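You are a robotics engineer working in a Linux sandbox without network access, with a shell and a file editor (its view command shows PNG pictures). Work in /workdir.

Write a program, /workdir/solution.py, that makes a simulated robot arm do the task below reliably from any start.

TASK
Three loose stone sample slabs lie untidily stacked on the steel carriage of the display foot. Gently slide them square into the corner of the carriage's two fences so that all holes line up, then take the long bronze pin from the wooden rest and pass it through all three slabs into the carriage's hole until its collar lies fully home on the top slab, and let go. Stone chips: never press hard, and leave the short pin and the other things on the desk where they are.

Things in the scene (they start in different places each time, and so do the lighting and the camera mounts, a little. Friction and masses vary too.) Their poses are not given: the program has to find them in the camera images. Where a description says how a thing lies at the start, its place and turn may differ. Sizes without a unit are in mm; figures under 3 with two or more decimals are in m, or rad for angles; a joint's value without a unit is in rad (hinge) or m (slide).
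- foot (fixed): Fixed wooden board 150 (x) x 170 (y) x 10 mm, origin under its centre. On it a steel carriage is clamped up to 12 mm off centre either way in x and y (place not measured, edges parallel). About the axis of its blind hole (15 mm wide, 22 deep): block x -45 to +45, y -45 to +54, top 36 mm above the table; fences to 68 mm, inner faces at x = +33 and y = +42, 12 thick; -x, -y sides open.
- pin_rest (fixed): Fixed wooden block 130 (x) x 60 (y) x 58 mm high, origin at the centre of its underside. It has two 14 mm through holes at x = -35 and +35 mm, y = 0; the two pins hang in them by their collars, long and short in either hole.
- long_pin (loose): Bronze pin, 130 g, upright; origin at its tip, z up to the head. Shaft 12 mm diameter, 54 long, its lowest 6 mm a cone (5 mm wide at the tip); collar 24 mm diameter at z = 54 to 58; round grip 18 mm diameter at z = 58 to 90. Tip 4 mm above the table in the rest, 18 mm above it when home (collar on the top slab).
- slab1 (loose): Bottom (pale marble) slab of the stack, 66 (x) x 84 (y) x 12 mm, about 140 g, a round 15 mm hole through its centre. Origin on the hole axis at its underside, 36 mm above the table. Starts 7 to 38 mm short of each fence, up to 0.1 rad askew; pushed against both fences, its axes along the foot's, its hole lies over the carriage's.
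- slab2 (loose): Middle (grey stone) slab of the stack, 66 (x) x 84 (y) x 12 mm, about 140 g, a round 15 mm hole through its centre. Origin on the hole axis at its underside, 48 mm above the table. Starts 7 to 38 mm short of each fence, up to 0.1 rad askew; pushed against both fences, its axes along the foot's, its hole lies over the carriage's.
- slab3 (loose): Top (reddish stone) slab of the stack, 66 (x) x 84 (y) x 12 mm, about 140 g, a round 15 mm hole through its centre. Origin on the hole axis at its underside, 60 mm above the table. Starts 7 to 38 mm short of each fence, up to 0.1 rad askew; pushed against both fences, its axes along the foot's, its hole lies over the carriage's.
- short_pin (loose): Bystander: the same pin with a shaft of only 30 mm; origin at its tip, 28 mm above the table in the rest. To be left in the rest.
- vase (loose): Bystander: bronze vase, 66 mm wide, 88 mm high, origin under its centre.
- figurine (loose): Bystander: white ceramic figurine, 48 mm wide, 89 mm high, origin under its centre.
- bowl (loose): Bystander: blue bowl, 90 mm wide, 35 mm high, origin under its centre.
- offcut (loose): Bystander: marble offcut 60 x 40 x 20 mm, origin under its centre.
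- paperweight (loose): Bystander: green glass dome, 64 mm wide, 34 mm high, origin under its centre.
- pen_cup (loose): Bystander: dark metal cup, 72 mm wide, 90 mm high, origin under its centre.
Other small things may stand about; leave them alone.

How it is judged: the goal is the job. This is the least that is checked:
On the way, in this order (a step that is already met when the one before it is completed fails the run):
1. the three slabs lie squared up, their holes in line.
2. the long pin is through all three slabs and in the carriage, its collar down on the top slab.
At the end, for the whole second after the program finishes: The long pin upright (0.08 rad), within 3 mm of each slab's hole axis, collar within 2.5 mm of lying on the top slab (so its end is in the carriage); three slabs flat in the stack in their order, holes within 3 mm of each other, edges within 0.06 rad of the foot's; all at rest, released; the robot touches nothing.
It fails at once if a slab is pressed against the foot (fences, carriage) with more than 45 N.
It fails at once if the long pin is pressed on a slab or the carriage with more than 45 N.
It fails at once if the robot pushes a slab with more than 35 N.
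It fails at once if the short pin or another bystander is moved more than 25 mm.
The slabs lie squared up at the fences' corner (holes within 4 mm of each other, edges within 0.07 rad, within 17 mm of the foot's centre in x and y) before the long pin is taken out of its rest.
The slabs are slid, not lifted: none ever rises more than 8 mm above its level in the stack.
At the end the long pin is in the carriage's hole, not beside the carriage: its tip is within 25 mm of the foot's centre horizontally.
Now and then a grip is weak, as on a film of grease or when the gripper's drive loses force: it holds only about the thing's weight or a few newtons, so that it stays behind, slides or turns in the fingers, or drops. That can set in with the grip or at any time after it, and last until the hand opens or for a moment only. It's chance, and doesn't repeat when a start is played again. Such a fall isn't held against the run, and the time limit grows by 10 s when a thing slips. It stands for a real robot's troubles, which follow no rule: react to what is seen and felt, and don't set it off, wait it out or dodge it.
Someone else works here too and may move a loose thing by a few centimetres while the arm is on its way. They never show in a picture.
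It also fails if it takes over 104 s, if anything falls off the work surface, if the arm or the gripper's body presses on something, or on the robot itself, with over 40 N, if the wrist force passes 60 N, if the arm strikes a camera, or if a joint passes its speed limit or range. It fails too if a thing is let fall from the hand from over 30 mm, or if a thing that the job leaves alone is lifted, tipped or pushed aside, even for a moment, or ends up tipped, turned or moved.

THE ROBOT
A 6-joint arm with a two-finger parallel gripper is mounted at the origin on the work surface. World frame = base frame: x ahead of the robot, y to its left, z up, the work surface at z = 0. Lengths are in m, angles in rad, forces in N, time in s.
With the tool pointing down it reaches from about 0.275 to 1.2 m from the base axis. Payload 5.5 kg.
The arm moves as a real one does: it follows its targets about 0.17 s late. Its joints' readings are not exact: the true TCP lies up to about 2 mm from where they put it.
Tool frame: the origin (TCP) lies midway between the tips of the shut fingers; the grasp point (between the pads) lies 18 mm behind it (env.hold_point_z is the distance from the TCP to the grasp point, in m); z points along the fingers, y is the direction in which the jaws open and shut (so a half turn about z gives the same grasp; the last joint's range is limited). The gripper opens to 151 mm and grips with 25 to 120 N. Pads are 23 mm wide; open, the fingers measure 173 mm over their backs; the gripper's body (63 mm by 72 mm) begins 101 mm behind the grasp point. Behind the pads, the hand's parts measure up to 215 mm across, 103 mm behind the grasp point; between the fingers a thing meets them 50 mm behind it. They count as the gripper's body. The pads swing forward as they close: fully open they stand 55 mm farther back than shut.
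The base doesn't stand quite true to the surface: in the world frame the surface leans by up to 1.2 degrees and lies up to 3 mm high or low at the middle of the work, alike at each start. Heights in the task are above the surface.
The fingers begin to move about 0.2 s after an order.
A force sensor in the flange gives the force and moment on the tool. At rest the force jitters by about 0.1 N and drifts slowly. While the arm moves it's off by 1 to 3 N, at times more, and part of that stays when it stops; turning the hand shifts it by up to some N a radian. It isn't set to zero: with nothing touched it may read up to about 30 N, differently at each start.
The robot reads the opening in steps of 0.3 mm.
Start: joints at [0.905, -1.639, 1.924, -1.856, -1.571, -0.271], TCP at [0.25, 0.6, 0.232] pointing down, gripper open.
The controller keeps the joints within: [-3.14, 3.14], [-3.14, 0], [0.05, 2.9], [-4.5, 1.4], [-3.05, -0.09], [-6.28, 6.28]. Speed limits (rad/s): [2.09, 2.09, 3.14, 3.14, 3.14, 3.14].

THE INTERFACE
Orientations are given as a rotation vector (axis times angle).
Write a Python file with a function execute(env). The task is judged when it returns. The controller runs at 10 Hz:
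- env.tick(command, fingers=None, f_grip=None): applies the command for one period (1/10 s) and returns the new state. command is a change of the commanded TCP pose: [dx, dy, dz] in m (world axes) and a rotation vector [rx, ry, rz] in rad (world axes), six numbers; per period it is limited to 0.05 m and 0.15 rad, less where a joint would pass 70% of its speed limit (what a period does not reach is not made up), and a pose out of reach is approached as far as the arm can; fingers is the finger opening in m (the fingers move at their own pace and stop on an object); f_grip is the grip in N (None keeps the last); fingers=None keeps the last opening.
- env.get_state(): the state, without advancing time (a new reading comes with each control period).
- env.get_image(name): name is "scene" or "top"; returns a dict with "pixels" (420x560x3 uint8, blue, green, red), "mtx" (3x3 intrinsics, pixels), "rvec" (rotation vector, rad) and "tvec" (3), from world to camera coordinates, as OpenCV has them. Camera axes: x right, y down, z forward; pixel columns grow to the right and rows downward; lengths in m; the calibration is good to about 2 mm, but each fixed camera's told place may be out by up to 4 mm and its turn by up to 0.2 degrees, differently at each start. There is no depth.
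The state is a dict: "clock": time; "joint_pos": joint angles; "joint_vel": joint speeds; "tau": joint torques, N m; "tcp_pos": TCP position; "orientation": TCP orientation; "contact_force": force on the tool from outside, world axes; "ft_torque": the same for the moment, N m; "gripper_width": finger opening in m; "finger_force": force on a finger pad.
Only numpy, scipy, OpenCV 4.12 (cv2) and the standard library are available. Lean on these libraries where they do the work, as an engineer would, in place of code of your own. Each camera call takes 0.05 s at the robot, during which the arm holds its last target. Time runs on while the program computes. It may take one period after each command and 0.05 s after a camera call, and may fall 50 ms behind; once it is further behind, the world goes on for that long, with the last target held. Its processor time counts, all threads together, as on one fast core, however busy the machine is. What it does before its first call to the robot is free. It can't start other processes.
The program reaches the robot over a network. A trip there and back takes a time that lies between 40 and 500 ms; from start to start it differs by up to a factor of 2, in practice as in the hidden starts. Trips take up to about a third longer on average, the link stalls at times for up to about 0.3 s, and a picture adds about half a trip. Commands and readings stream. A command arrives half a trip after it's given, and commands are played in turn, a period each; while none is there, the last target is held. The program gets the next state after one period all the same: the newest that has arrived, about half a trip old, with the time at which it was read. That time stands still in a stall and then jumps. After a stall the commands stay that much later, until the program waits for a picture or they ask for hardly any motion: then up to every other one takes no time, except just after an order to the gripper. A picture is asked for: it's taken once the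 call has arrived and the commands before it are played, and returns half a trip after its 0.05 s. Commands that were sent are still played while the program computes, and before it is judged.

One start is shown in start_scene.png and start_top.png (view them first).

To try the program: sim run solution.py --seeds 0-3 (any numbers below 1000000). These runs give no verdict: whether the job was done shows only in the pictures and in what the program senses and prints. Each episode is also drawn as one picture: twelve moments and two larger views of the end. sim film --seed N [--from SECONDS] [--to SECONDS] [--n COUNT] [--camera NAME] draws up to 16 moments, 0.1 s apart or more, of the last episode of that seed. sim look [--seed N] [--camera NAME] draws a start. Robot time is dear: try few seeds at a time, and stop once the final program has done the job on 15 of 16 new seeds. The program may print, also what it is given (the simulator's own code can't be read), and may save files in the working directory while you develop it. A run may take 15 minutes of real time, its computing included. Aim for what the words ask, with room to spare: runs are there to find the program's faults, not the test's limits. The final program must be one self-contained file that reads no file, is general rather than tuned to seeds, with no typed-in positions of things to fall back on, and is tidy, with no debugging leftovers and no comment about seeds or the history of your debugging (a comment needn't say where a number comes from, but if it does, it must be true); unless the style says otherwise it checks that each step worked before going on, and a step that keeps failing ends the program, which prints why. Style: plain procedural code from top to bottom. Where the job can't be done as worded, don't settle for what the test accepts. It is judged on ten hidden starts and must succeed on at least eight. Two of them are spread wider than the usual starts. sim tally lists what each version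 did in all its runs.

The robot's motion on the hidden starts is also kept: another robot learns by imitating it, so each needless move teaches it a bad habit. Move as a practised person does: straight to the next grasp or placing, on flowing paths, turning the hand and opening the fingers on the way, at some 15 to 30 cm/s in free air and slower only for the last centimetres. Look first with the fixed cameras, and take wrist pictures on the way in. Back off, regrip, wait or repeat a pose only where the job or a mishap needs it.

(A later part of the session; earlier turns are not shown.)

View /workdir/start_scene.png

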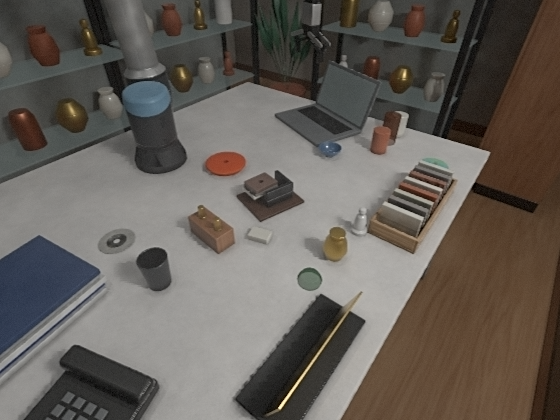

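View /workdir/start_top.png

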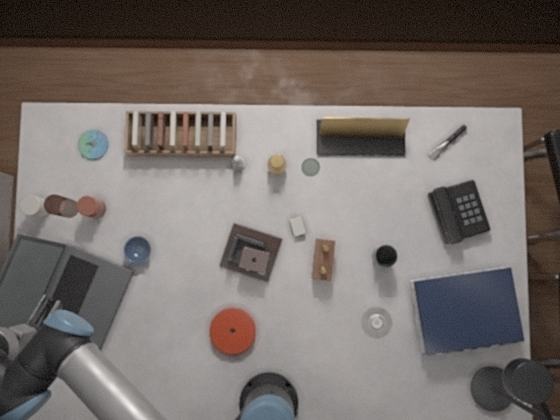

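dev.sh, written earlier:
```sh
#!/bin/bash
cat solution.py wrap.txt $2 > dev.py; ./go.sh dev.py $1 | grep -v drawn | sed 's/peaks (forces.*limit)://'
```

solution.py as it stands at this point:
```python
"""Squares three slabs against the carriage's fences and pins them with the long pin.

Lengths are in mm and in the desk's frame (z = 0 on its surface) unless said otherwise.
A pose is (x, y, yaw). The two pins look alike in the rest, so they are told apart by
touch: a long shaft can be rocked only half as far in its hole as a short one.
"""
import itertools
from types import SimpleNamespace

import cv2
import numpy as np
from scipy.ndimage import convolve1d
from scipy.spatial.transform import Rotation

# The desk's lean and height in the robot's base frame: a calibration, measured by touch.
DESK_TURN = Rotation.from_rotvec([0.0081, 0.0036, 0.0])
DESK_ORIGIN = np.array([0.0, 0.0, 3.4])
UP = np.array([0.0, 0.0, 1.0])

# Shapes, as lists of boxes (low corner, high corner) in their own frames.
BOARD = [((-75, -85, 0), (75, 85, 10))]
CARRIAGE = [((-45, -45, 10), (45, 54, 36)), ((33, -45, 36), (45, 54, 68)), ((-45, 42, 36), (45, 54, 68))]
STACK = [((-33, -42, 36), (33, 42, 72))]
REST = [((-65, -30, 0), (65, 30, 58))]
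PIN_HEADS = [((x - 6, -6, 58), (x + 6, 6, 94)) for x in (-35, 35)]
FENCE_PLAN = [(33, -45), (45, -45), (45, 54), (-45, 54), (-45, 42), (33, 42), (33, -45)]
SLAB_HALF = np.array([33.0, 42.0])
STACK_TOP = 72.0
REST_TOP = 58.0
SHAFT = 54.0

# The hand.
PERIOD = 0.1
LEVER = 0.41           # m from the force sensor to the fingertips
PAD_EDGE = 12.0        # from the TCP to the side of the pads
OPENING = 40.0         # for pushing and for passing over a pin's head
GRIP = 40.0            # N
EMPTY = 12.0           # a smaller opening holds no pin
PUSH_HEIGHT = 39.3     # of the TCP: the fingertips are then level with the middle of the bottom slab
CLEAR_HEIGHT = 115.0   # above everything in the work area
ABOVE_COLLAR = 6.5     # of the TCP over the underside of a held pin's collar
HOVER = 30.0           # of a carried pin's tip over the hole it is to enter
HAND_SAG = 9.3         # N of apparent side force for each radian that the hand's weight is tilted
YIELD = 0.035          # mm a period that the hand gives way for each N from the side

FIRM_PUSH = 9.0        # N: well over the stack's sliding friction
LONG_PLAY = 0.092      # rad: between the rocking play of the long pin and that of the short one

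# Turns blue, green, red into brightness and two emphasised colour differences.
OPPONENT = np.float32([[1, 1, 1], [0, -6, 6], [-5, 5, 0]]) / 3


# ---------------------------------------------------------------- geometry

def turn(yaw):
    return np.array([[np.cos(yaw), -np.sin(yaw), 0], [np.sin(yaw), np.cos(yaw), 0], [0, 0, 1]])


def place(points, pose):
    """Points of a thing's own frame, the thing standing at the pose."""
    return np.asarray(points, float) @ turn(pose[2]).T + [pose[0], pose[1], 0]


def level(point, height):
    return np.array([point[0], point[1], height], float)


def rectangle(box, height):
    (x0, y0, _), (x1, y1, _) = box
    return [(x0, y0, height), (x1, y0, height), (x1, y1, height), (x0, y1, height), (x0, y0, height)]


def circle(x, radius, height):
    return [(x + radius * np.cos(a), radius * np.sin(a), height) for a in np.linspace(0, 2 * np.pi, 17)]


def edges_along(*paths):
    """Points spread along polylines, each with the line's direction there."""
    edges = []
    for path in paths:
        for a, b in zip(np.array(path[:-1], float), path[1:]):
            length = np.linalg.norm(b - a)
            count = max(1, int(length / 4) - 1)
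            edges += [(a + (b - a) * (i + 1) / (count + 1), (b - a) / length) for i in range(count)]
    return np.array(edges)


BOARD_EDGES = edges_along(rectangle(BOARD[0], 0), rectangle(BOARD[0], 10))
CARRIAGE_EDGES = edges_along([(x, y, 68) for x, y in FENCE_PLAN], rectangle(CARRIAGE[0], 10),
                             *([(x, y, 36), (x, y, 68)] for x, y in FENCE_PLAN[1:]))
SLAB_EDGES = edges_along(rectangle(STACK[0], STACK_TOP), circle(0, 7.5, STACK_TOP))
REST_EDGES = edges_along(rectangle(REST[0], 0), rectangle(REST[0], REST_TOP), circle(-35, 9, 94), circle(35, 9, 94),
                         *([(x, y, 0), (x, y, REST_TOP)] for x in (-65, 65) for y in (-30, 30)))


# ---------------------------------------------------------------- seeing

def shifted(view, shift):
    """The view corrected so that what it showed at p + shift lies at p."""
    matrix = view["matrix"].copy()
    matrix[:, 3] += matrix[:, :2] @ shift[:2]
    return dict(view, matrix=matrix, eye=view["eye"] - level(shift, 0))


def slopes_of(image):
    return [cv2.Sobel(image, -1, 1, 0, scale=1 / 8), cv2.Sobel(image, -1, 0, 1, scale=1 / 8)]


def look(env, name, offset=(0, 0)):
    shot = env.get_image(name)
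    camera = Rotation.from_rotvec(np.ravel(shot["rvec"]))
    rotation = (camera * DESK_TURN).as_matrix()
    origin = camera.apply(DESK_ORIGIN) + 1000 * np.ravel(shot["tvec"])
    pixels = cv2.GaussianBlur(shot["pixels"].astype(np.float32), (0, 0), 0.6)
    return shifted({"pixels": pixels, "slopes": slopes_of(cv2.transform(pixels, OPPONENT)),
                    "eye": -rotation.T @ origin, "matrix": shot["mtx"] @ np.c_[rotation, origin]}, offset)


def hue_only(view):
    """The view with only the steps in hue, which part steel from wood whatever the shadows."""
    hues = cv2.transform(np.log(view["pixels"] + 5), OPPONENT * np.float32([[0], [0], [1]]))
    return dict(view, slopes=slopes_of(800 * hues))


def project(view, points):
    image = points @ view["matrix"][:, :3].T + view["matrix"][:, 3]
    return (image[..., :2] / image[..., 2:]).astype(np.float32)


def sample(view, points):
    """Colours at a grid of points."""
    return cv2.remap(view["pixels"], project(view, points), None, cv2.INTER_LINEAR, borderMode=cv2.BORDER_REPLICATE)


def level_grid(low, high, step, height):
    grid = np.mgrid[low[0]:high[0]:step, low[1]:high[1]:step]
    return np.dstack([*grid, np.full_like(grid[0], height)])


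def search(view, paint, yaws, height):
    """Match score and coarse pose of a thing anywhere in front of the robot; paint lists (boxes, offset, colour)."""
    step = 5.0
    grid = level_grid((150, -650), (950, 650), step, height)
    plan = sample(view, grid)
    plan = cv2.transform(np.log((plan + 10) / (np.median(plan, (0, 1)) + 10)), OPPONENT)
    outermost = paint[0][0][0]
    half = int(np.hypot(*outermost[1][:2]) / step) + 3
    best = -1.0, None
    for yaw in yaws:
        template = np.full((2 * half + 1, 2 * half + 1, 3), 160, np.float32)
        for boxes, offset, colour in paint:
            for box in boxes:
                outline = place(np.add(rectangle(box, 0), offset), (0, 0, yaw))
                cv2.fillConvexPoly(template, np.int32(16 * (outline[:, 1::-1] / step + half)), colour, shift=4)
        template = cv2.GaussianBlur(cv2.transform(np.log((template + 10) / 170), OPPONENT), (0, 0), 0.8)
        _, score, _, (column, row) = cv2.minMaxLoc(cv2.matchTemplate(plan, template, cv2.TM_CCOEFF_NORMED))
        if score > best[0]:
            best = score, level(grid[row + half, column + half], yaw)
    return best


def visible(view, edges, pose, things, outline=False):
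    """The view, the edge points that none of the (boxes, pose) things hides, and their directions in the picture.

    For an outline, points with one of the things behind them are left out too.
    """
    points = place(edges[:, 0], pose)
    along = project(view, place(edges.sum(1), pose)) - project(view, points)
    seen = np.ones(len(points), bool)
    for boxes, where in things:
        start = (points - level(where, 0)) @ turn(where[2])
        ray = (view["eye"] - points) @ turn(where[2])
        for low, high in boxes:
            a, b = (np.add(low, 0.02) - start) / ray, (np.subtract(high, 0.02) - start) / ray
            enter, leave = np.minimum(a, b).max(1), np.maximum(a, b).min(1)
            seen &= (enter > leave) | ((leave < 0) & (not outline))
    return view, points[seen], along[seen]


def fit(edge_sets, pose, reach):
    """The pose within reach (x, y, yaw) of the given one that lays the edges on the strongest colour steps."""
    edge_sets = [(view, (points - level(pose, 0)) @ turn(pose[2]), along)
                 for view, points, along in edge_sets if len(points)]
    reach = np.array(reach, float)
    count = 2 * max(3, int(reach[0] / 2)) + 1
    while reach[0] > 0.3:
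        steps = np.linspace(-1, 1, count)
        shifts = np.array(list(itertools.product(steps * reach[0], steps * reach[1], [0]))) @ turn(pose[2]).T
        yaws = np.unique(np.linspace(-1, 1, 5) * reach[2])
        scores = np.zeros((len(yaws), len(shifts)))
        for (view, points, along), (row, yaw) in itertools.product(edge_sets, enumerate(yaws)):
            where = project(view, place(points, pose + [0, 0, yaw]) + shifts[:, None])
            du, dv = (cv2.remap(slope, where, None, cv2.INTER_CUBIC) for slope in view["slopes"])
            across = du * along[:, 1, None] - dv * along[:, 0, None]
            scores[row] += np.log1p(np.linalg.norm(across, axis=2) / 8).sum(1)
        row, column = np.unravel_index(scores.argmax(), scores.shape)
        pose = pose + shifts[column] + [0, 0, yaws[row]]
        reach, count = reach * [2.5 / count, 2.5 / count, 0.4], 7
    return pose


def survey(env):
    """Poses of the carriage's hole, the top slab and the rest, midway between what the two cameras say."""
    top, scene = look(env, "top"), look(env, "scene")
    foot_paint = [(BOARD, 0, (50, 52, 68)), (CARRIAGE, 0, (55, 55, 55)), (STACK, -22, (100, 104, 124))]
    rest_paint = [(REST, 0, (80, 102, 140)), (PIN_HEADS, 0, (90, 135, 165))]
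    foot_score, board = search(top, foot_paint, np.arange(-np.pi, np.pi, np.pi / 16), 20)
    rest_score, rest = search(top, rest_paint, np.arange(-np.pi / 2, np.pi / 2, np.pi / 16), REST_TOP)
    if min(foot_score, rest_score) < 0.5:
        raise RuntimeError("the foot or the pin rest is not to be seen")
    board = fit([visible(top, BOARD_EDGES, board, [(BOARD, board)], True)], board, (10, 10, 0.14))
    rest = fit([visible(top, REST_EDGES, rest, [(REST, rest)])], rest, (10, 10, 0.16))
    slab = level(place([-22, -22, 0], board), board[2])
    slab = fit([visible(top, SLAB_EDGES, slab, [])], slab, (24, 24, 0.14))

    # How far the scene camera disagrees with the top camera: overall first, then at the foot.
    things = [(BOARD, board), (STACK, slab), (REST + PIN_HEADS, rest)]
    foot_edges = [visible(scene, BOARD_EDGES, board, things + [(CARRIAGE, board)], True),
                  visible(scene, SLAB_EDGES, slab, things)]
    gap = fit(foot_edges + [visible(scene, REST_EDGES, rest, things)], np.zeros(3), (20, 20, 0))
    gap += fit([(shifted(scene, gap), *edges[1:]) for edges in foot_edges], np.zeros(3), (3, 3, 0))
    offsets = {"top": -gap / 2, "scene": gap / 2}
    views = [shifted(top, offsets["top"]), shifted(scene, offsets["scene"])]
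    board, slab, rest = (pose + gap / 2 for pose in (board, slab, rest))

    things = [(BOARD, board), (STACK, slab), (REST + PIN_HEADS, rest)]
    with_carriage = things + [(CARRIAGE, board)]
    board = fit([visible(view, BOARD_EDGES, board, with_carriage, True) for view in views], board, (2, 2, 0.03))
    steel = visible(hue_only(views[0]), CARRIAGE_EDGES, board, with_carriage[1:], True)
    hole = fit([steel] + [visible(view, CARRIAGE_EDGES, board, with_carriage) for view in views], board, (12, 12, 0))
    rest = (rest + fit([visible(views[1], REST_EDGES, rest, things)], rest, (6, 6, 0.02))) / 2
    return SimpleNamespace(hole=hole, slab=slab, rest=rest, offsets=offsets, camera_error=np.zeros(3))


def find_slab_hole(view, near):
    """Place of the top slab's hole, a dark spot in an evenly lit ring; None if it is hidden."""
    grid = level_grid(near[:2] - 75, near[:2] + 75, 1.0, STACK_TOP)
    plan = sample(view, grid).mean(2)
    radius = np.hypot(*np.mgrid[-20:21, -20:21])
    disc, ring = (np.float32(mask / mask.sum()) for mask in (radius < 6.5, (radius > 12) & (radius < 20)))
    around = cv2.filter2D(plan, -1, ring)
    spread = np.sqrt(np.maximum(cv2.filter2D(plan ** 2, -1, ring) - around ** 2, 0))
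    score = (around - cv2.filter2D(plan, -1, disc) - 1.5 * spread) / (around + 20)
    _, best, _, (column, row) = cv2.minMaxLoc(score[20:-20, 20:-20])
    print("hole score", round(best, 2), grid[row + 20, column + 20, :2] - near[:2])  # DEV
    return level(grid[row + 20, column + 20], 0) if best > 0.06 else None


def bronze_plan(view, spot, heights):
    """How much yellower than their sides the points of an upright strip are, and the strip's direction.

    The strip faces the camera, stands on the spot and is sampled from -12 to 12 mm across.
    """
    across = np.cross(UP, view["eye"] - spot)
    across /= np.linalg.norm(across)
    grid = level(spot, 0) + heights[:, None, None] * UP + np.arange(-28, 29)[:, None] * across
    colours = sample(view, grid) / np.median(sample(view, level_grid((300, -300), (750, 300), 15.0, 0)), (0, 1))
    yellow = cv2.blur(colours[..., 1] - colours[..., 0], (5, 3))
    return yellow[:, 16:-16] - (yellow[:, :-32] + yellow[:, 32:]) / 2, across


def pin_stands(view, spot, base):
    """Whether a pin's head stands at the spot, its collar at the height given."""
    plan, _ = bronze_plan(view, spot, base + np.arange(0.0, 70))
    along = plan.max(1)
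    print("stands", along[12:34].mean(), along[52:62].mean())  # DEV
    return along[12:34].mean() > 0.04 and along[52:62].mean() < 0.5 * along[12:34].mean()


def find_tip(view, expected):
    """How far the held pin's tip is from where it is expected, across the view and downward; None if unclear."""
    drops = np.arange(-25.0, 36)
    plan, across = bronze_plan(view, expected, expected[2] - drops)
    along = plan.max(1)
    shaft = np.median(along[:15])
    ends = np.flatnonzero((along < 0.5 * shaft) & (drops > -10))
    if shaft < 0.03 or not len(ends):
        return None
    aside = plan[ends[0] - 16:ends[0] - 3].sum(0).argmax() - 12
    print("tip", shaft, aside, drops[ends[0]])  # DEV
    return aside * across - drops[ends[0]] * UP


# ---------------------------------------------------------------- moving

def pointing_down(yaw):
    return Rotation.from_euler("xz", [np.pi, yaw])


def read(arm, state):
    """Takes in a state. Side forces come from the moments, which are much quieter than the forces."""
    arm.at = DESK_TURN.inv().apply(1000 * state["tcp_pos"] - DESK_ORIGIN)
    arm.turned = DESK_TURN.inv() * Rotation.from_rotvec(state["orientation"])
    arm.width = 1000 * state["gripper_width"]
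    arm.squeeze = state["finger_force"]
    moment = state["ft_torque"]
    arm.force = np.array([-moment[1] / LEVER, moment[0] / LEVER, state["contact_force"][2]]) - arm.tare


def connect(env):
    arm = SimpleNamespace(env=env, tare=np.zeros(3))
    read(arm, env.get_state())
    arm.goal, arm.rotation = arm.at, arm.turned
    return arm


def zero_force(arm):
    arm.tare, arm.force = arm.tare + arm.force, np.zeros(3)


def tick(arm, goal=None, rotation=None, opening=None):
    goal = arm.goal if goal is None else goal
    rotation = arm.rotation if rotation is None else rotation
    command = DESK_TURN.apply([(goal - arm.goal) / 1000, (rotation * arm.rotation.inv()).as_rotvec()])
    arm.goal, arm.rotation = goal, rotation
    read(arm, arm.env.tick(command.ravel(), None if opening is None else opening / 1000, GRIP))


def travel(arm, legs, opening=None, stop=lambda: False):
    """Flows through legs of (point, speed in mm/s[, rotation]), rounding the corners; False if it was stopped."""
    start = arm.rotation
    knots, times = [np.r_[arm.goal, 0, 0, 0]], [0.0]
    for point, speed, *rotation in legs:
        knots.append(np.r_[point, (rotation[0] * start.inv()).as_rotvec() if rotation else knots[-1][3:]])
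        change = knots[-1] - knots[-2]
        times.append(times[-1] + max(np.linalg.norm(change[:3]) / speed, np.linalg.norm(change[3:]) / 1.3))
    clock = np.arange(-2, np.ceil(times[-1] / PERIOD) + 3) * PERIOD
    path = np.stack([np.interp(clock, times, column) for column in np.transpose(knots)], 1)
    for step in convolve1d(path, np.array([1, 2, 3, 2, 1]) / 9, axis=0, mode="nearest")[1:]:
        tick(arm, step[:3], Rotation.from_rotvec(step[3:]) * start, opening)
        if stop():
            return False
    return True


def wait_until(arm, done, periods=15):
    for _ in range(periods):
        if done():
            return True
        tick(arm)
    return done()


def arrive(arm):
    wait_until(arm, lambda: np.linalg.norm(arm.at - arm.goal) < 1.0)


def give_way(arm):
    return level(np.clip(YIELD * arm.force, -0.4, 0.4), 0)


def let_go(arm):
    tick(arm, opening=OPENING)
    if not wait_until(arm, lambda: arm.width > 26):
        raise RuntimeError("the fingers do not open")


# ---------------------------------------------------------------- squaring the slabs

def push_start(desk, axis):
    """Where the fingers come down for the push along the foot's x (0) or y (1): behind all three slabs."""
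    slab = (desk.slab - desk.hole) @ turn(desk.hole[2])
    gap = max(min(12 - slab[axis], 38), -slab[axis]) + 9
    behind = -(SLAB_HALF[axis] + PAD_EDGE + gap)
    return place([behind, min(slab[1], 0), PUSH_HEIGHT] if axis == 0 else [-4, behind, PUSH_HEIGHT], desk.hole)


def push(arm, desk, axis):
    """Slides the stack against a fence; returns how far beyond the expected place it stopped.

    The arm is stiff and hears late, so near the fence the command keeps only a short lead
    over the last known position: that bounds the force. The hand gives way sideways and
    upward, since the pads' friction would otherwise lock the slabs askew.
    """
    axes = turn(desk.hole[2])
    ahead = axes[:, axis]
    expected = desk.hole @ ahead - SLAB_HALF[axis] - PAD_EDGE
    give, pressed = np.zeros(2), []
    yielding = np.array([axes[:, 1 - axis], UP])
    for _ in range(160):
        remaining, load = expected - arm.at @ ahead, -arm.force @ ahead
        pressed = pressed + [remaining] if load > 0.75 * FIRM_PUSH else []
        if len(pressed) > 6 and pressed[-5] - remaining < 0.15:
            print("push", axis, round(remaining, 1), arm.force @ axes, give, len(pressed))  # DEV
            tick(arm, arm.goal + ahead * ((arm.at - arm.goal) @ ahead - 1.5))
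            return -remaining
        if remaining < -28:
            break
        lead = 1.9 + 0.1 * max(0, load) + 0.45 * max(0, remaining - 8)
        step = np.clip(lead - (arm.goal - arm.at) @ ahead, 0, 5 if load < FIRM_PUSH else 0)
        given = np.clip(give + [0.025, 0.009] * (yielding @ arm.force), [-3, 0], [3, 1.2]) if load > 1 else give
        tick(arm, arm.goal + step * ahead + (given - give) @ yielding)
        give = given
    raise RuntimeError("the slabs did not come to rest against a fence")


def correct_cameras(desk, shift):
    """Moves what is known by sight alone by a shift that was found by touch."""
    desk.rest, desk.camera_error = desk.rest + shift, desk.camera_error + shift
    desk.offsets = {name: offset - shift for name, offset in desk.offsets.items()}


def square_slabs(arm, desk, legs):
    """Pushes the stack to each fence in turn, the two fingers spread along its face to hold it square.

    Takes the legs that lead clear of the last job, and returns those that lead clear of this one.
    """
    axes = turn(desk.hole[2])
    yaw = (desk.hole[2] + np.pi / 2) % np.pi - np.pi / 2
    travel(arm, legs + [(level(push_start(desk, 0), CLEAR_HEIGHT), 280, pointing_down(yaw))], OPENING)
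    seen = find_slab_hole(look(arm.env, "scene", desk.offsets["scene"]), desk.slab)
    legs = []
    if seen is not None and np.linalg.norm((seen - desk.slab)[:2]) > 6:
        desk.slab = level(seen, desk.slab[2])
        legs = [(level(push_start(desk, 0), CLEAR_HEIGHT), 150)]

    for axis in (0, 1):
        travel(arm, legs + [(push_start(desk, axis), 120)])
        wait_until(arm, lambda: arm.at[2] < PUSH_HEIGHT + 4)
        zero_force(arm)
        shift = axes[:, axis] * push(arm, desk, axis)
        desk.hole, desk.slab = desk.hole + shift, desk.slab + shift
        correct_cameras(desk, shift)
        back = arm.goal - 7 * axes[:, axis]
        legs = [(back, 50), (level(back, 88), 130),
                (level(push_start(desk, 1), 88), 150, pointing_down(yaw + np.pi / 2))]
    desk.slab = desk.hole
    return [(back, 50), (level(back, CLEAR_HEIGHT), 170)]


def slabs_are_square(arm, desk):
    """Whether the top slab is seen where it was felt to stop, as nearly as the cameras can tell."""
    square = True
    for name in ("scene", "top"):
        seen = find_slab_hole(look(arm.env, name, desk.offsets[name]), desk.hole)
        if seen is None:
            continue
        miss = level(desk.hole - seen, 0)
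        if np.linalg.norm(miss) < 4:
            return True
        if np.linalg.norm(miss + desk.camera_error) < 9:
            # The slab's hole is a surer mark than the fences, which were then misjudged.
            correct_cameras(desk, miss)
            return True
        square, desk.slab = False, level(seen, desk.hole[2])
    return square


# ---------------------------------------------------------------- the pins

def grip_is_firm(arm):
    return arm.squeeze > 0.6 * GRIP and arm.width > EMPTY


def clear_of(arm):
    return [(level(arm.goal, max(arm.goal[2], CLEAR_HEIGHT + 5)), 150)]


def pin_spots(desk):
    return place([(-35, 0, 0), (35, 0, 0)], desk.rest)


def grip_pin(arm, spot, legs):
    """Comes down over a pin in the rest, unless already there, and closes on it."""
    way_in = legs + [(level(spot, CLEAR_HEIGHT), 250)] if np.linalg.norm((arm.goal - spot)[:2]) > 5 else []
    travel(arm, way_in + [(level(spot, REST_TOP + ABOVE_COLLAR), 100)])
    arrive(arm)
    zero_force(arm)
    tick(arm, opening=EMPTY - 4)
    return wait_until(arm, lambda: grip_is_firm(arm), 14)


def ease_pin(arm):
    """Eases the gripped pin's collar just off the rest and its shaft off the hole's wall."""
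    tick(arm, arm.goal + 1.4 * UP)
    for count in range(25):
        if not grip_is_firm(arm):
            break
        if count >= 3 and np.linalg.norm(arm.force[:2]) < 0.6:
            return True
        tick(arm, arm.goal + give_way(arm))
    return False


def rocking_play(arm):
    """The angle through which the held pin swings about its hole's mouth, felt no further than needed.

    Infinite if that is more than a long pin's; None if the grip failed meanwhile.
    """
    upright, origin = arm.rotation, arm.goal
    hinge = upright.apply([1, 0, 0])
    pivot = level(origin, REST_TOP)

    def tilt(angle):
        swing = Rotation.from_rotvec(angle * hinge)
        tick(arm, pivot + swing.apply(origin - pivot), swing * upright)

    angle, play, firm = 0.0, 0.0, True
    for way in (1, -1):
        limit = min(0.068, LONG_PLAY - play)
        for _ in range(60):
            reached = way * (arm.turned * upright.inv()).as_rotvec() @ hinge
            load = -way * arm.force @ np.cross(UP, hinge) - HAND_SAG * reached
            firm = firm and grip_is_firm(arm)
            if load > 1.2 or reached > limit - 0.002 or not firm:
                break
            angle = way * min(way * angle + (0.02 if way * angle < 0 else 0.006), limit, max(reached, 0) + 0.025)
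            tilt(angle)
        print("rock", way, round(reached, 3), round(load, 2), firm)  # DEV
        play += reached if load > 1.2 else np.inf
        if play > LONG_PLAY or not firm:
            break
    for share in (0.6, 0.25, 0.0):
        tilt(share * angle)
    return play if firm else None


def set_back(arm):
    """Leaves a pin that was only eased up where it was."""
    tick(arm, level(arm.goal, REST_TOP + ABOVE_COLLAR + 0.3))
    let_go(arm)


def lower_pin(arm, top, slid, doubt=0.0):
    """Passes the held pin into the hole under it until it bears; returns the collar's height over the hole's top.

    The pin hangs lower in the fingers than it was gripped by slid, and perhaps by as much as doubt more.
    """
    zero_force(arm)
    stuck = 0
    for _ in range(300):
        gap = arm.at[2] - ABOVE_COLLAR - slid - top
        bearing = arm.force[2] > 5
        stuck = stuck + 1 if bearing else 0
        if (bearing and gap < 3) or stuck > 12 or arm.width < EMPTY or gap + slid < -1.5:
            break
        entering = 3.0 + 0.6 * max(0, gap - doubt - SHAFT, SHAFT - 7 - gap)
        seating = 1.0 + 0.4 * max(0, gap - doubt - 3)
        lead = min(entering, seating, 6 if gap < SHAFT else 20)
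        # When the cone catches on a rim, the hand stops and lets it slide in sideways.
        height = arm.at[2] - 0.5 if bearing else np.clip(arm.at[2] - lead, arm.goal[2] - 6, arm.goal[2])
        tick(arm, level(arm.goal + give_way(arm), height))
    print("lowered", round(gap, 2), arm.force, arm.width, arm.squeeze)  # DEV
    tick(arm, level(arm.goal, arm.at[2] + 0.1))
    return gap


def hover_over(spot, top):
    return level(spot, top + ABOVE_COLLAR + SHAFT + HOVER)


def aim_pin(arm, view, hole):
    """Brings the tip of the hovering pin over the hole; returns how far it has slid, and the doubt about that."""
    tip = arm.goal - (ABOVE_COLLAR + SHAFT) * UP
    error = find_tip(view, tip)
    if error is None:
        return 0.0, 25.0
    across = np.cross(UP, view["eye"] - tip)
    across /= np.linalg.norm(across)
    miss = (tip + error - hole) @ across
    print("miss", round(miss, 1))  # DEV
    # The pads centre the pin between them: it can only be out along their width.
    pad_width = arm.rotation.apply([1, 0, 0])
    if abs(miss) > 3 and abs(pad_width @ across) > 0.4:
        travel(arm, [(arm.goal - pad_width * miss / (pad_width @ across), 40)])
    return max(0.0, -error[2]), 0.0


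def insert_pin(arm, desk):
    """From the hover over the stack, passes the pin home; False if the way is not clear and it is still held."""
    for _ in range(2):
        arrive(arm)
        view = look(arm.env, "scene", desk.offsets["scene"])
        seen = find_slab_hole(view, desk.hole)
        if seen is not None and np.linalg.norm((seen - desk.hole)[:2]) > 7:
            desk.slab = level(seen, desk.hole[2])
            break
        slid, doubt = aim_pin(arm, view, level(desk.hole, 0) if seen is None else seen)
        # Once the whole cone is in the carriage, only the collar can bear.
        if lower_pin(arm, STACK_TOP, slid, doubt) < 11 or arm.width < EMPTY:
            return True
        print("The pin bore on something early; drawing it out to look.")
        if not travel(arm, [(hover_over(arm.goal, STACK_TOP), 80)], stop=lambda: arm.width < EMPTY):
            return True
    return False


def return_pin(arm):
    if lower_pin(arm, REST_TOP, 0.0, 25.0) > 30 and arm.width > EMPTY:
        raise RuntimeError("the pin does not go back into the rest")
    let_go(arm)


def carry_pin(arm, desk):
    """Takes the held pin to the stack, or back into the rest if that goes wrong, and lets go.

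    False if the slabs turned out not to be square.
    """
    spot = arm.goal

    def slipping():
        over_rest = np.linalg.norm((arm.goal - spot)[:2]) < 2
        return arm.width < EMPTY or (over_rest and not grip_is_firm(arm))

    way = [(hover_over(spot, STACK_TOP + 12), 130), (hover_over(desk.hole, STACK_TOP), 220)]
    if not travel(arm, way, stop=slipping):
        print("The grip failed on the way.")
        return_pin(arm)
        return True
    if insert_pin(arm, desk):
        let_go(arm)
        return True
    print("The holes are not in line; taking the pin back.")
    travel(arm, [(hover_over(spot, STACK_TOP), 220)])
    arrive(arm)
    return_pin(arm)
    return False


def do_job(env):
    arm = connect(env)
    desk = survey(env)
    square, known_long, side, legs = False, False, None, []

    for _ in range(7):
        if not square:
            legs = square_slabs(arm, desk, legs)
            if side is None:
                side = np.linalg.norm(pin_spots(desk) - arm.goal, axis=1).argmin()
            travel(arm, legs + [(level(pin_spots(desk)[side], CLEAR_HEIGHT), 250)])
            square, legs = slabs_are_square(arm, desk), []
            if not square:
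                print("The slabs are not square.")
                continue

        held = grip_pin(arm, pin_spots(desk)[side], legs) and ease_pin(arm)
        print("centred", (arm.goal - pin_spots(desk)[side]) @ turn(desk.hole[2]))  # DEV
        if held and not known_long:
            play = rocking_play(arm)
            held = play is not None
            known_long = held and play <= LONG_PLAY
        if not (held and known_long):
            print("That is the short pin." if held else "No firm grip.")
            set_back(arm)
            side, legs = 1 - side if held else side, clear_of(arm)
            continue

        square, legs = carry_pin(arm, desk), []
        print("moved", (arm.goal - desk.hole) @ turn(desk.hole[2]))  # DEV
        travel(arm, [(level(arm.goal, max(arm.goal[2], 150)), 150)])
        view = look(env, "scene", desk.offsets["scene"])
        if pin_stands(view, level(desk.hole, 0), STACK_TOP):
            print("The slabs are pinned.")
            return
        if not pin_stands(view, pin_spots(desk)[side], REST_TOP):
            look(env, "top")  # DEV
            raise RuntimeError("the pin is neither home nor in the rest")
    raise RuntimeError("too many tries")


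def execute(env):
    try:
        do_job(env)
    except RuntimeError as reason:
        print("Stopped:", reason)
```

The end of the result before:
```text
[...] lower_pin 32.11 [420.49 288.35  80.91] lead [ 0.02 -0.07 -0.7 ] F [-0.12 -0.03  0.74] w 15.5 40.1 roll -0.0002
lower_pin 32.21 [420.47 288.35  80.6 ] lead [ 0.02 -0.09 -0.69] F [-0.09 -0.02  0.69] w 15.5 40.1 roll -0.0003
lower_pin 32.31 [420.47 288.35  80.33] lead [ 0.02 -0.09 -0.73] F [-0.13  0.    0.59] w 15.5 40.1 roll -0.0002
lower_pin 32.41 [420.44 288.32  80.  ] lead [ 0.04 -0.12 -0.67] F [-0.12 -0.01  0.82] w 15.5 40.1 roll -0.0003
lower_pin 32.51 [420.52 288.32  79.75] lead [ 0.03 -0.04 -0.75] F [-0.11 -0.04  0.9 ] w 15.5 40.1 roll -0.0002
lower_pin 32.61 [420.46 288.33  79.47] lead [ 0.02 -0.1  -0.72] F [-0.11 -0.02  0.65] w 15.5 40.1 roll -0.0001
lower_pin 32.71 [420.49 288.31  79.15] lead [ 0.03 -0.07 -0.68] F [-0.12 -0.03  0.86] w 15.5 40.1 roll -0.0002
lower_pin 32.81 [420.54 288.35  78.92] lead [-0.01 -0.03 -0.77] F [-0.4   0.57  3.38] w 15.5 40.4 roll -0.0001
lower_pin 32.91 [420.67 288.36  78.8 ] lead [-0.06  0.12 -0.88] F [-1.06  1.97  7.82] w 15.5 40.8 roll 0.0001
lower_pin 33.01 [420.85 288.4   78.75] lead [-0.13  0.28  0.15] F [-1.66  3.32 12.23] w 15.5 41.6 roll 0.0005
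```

```bash
cd /workdir && cp solution.py sol_v11.py && python3 - <<'P'
s=open('solution.py').read()
a=s.index("def push(arm"); b=s.index("def correct_cameras")
s=s[:a]+'''def push(arm, desk, axis):
    """Slides the stack against a fence; returns how far beyond the expected place it stopped.

    The arm is stiff and hears late, so near the fence the command keeps only a short lead
    over the last known position: that bounds the force. The hand gives way sideways and
    upward, since the pads' friction would otherwise lock the slabs askew.
    """
    axes = turn(desk.hole[2])
    ahead, yielding = axes[:, axis], np.array([axes[:, 1 - axis], UP])
    expected = desk.hole @ ahead - SLAB_HALF[axis] - PAD_EDGE
    give, pressing, settled = np.zeros(2), 0, []
    for _ in range(220):
        remaining, load = expected - arm.at @ ahead, -arm.force @ ahead
        aside, upward = yielding @ arm.force
        pressing = pressing + 1 if load > (0.6 if pressing else 1) * FIRM_PUSH else 0
        settled = settled + [remaining] if load > FIRM_PUSH and abs(aside) < 1.5 else []
        if (len(settled) > 5 and settled[-5] - remaining < 0.12 and upward < 4) or pressing > 70:
            print("push", axis, round(remaining, 1), arm.force @ axes, give, pressing)  # DEV
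            tick(arm, arm.goal + ahead * ((arm.at - arm.goal) @ ahead - 1.5))
            return -remaining
        if remaining < -28:
            break
        lead = 1.8 + 0.04 * max(0, load) + 0.45 * max(0, remaining - 8)
        step = 0.015 * (FIRM_PUSH + 3 - load) if pressing else np.clip(lead - (arm.goal - arm.at) @ ahead, 0, 5)
        given = np.clip(give + [0.025 * aside, 0.009 * (upward - 1)], [-7, 0], [7, 2.5]) if load > 1 else give
        tick(arm, arm.goal + step * ahead + (given - give) @ yielding)
        give = given
    raise RuntimeError("the slabs did not come to rest against a fence")


'''+s[b:]
a=s.index("def lower_pin"); b=s.index("def hover_over")
s=s[:a]+'''def lower_pin(arm, top, slid, doubt):
    """Passes the held pin into the hole under it until it bears.

    The pin hangs lower in the fingers than it was gripped by slid, and perhaps by as much as doubt more.
    Returns the collar's height over the hole's top, and over what distance the pin rubbed before it stopped.
    """
    zero_force(arm)
    allowed, free_gap, stuck = np.inf, np.inf, 0
    for _ in range(300):
        gap, load = arm.at[2] - ABOVE_COLLAR - slid - top, arm.force[2]
        stuck = stuck + 1 if load > FIRM_SEAT - 2 else 0
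        if (load > 5 and gap < 1.2) or stuck > 10 or arm.width < EMPTY or gap + slid < -1.5:
            break
        if not grip_is_firm(arm):
            doubt = GRIP_LENGTH
        # When the cone catches on a rim, the hand slows to a creep and lets it slide in sideways.
        if load > 5:
            allowed = (allowed if allowed < 1.5 else 0.5) + 0.006 * (FIRM_SEAT - load)
        else:
            allowed, free_gap = 1.3 * max(allowed, 0.3), gap
        entering = 3.0 + 0.6 * max(0, gap - doubt - SHAFT, SHAFT - 7 - gap)
        seating = 1.0 + 0.45 * max(0, gap - doubt - 2.5)
        lead = min(allowed, entering, seating, 6 if gap < SHAFT else 20)
        tick(arm, level(arm.goal + give_way(arm), max(arm.at[2] - lead, arm.goal[2] - 6)))
    print("lowered", round(gap, 2), round(free_gap - gap, 1), arm.force, arm.width, arm.squeeze)  # DEV
    tick(arm, level(arm.goal, arm.at[2] + 0.1))
    return gap, free_gap - gap


'''+s[b:]
s=s.replace('''        # Once the whole cone is in the carriage, only the collar can bear.
        if lower_pin(arm, STACK_TOP, slid, doubt) < 11 or arm.width < EMPTY:
            return True
''','''        gap, rubbed = lower_pin(arm, STACK_TOP, slid, doubt)
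        # Once the whole cone is in the carriage, a sudden stop can only be the collar's.
        if gap < 1.5 or (gap < 11 and rubbed < 2) or arm.width < EMPTY:
            return True
''')
s=s.replace("    if lower_pin(arm, REST_TOP, 0.0, 25.0) > 30 and arm.width > EMPTY:","    gap, _ = lower_pin(arm, REST_TOP, 0.0, GRIP_LENGTH)\n    if gap > GRIP_LENGTH and arm.width > EMPTY:")
s=s.replace("return 0.0, 25.0","return 0.0, GRIP_LENGTH")
s=s.replace("    return max(0.0, -error[2]), 0.0","    return (-error[2] if error[2] < -2.5 else 0.0), 0.0")
s=s.replace("GRIP = 40.0            # N","GRIP = 25.0            # N")
s=s.replace("HOVER = 30.0 ","GRIP_LENGTH = 29.0     # how far a pin can slide in the fingers before it drops\nHOVER = 30.0 ")
s=s.replace("LONG_PLAY = ","FIRM_SEAT = 14.0       # N: the most that a rubbing pin is pressed on with\nLONG_PLAY = ",1)
open('solution.py','w').write(s)
P
./dev.sh 8,12,14,15
```

```text
seed 8: ran (66.52 s, 0.4 s of it while the program computed)
   {'wrist_N': 19.86, 'joint_speed': 0.41}
  printed:
    hole score 0.25 [ 1. -2.]
    push 0 5.2 [-10.21   0.25   2.53] [-0.04  0.92] 20
    push 1 -1.8 [ -0.71 -10.83  -1.5 ] [-2.12  0.  ] 21
    hole score 0.36 [-2. -3.]
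    centred [ 0.3   0.01 65.9 ]
    rock 1 0.02 1.22 True
    rock -1 0.066 -0.1 True
    That is the short pin.
    centred [ 0.3  0.  65.9]
    rock 1 0.014 1.5 True
    rock -1 0.067 0.73 True
    That is the short pin.
    centred [ 0.29 -0.   65.9 ]
    rock 1 0.02 1.3 True
    rock -1 0.066 -0.11 True
    That is the short pin.
    centred [ 0.35 -0.03 65.9 ]
    rock 1 0.014 1.59 True
    rock -1 0.067 0.78 True
    That is the short pin.
    centred [ 0.29  0.01 65.9 ]
    rock 1 0.02 1.29 True
    rock -1 0.066 -0.07 True
    That is the short pin.
    centred [ 0.34 -0.05 65.9 ]
    rock 1 0.014 1.59 True
    rock -1 0.067 0.76 True
    That is the short pin.
    centred [ 0.29  0.02 65.9 ]
    rock 1 0.02 1.27 True
    rock -1 0.066 -0.08 True
    That is the short pin.
    Stopped: too many tries
seed 12: ran (38.48 s, 0.42 s of it while the program computed)
   {'wrist_N': 21.13, 'joint_speed': 0.46}
  printed:
    hole score 0.13 [ 1. -2.]
    push 0 3.1 [-10.65  -0.01   3.71] [-0.1   1.32] 18
    push 1 -1.4 [  1.15 -13.36   2.14] [-0.45  0.72] 11
    hole score 0.16 [ 0. -1.]
    centred [-0.02  0.03 65.9 ]
    rock 1 0.03 1.47 True
    rock -1 0.036 1.3 True
    hole score 0.15 [ 0. -1.]
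    tip 0.12959406 -1 1.0
    miss -0.5
    lowered 0.01 0.1 [-2.39 -0.29  6.82] 16.284 25.95142447273247
    moved [-0.4   1.26 78.83]
    stands 0.09375823 0.019850723
    The slabs are pinned.
seed 14: ran (49.21 s, 0.41 s of it while the program computed)
   {'wrist_N': 18.74, 'joint_speed': 0.43}
  printed:
    hole score 0.17 [ 0. -2.]
    push 0 1.8 [-9.83  0.23  3.42] [0.05 0.89] 21
    push 1 5.0 [  0.06 -12.21   0.91] [-0.87  0.01] 8
    hole score 0.18 [ 1. -2.]
    centred [ 1.97 -0.1  65.9 ]
    rock 1 0.037 1.46 True
    rock -1 0.053 0.01 True
    That is the short pin.
    centred [ 2.07 -0.12 65.9 ]
    rock 1 0.025 1.46 True
    rock -1 0.042 1.57 True
    hole score 0.17 [ 1. -2.]
    tip 0.09756382 -4 0.0
    miss -3.9
    lowered 1.16 9.1 [-0.08  0.04  9.11] 16.284 26.8072990172152
    moved [ 1.01 -1.78 79.5 ]
    stands 0.10416032 0.0023158158
    The slabs are pinned.
seed 15: ran (40.8 s, 0.4 s of it while the program computed)
   {'wrist_N': 13.97, 'joint_speed': 0.43}
  printed:
    hole score 0.33 [ 0. -2.]
    push 0 1.1 [-9.37  0.86  3.1 ] [0.33 0.9 ] 19
    push 1 -0.2 [ -0.56 -11.76   0.68] [-1.11  0.09] 12
    hole score 0.35 [0. 0.]
    centred [ 1.51  0.03 65.9 ]
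    rock 1 0.024 1.79 True
    rock -1 0.049 1.47 True
    hole score 0.33 [0. 1.]
    tip 0.15019949 -1 -1.0
    miss -1.8
    lowered 0.3 0.1 [-1.57  1.35  6.71] 16.284 26.244603798841126
    moved [ 0.2   0.44 79.23]
    stands 0.15102018 0.0061271973
    The slabs are pinned.
4 run
```

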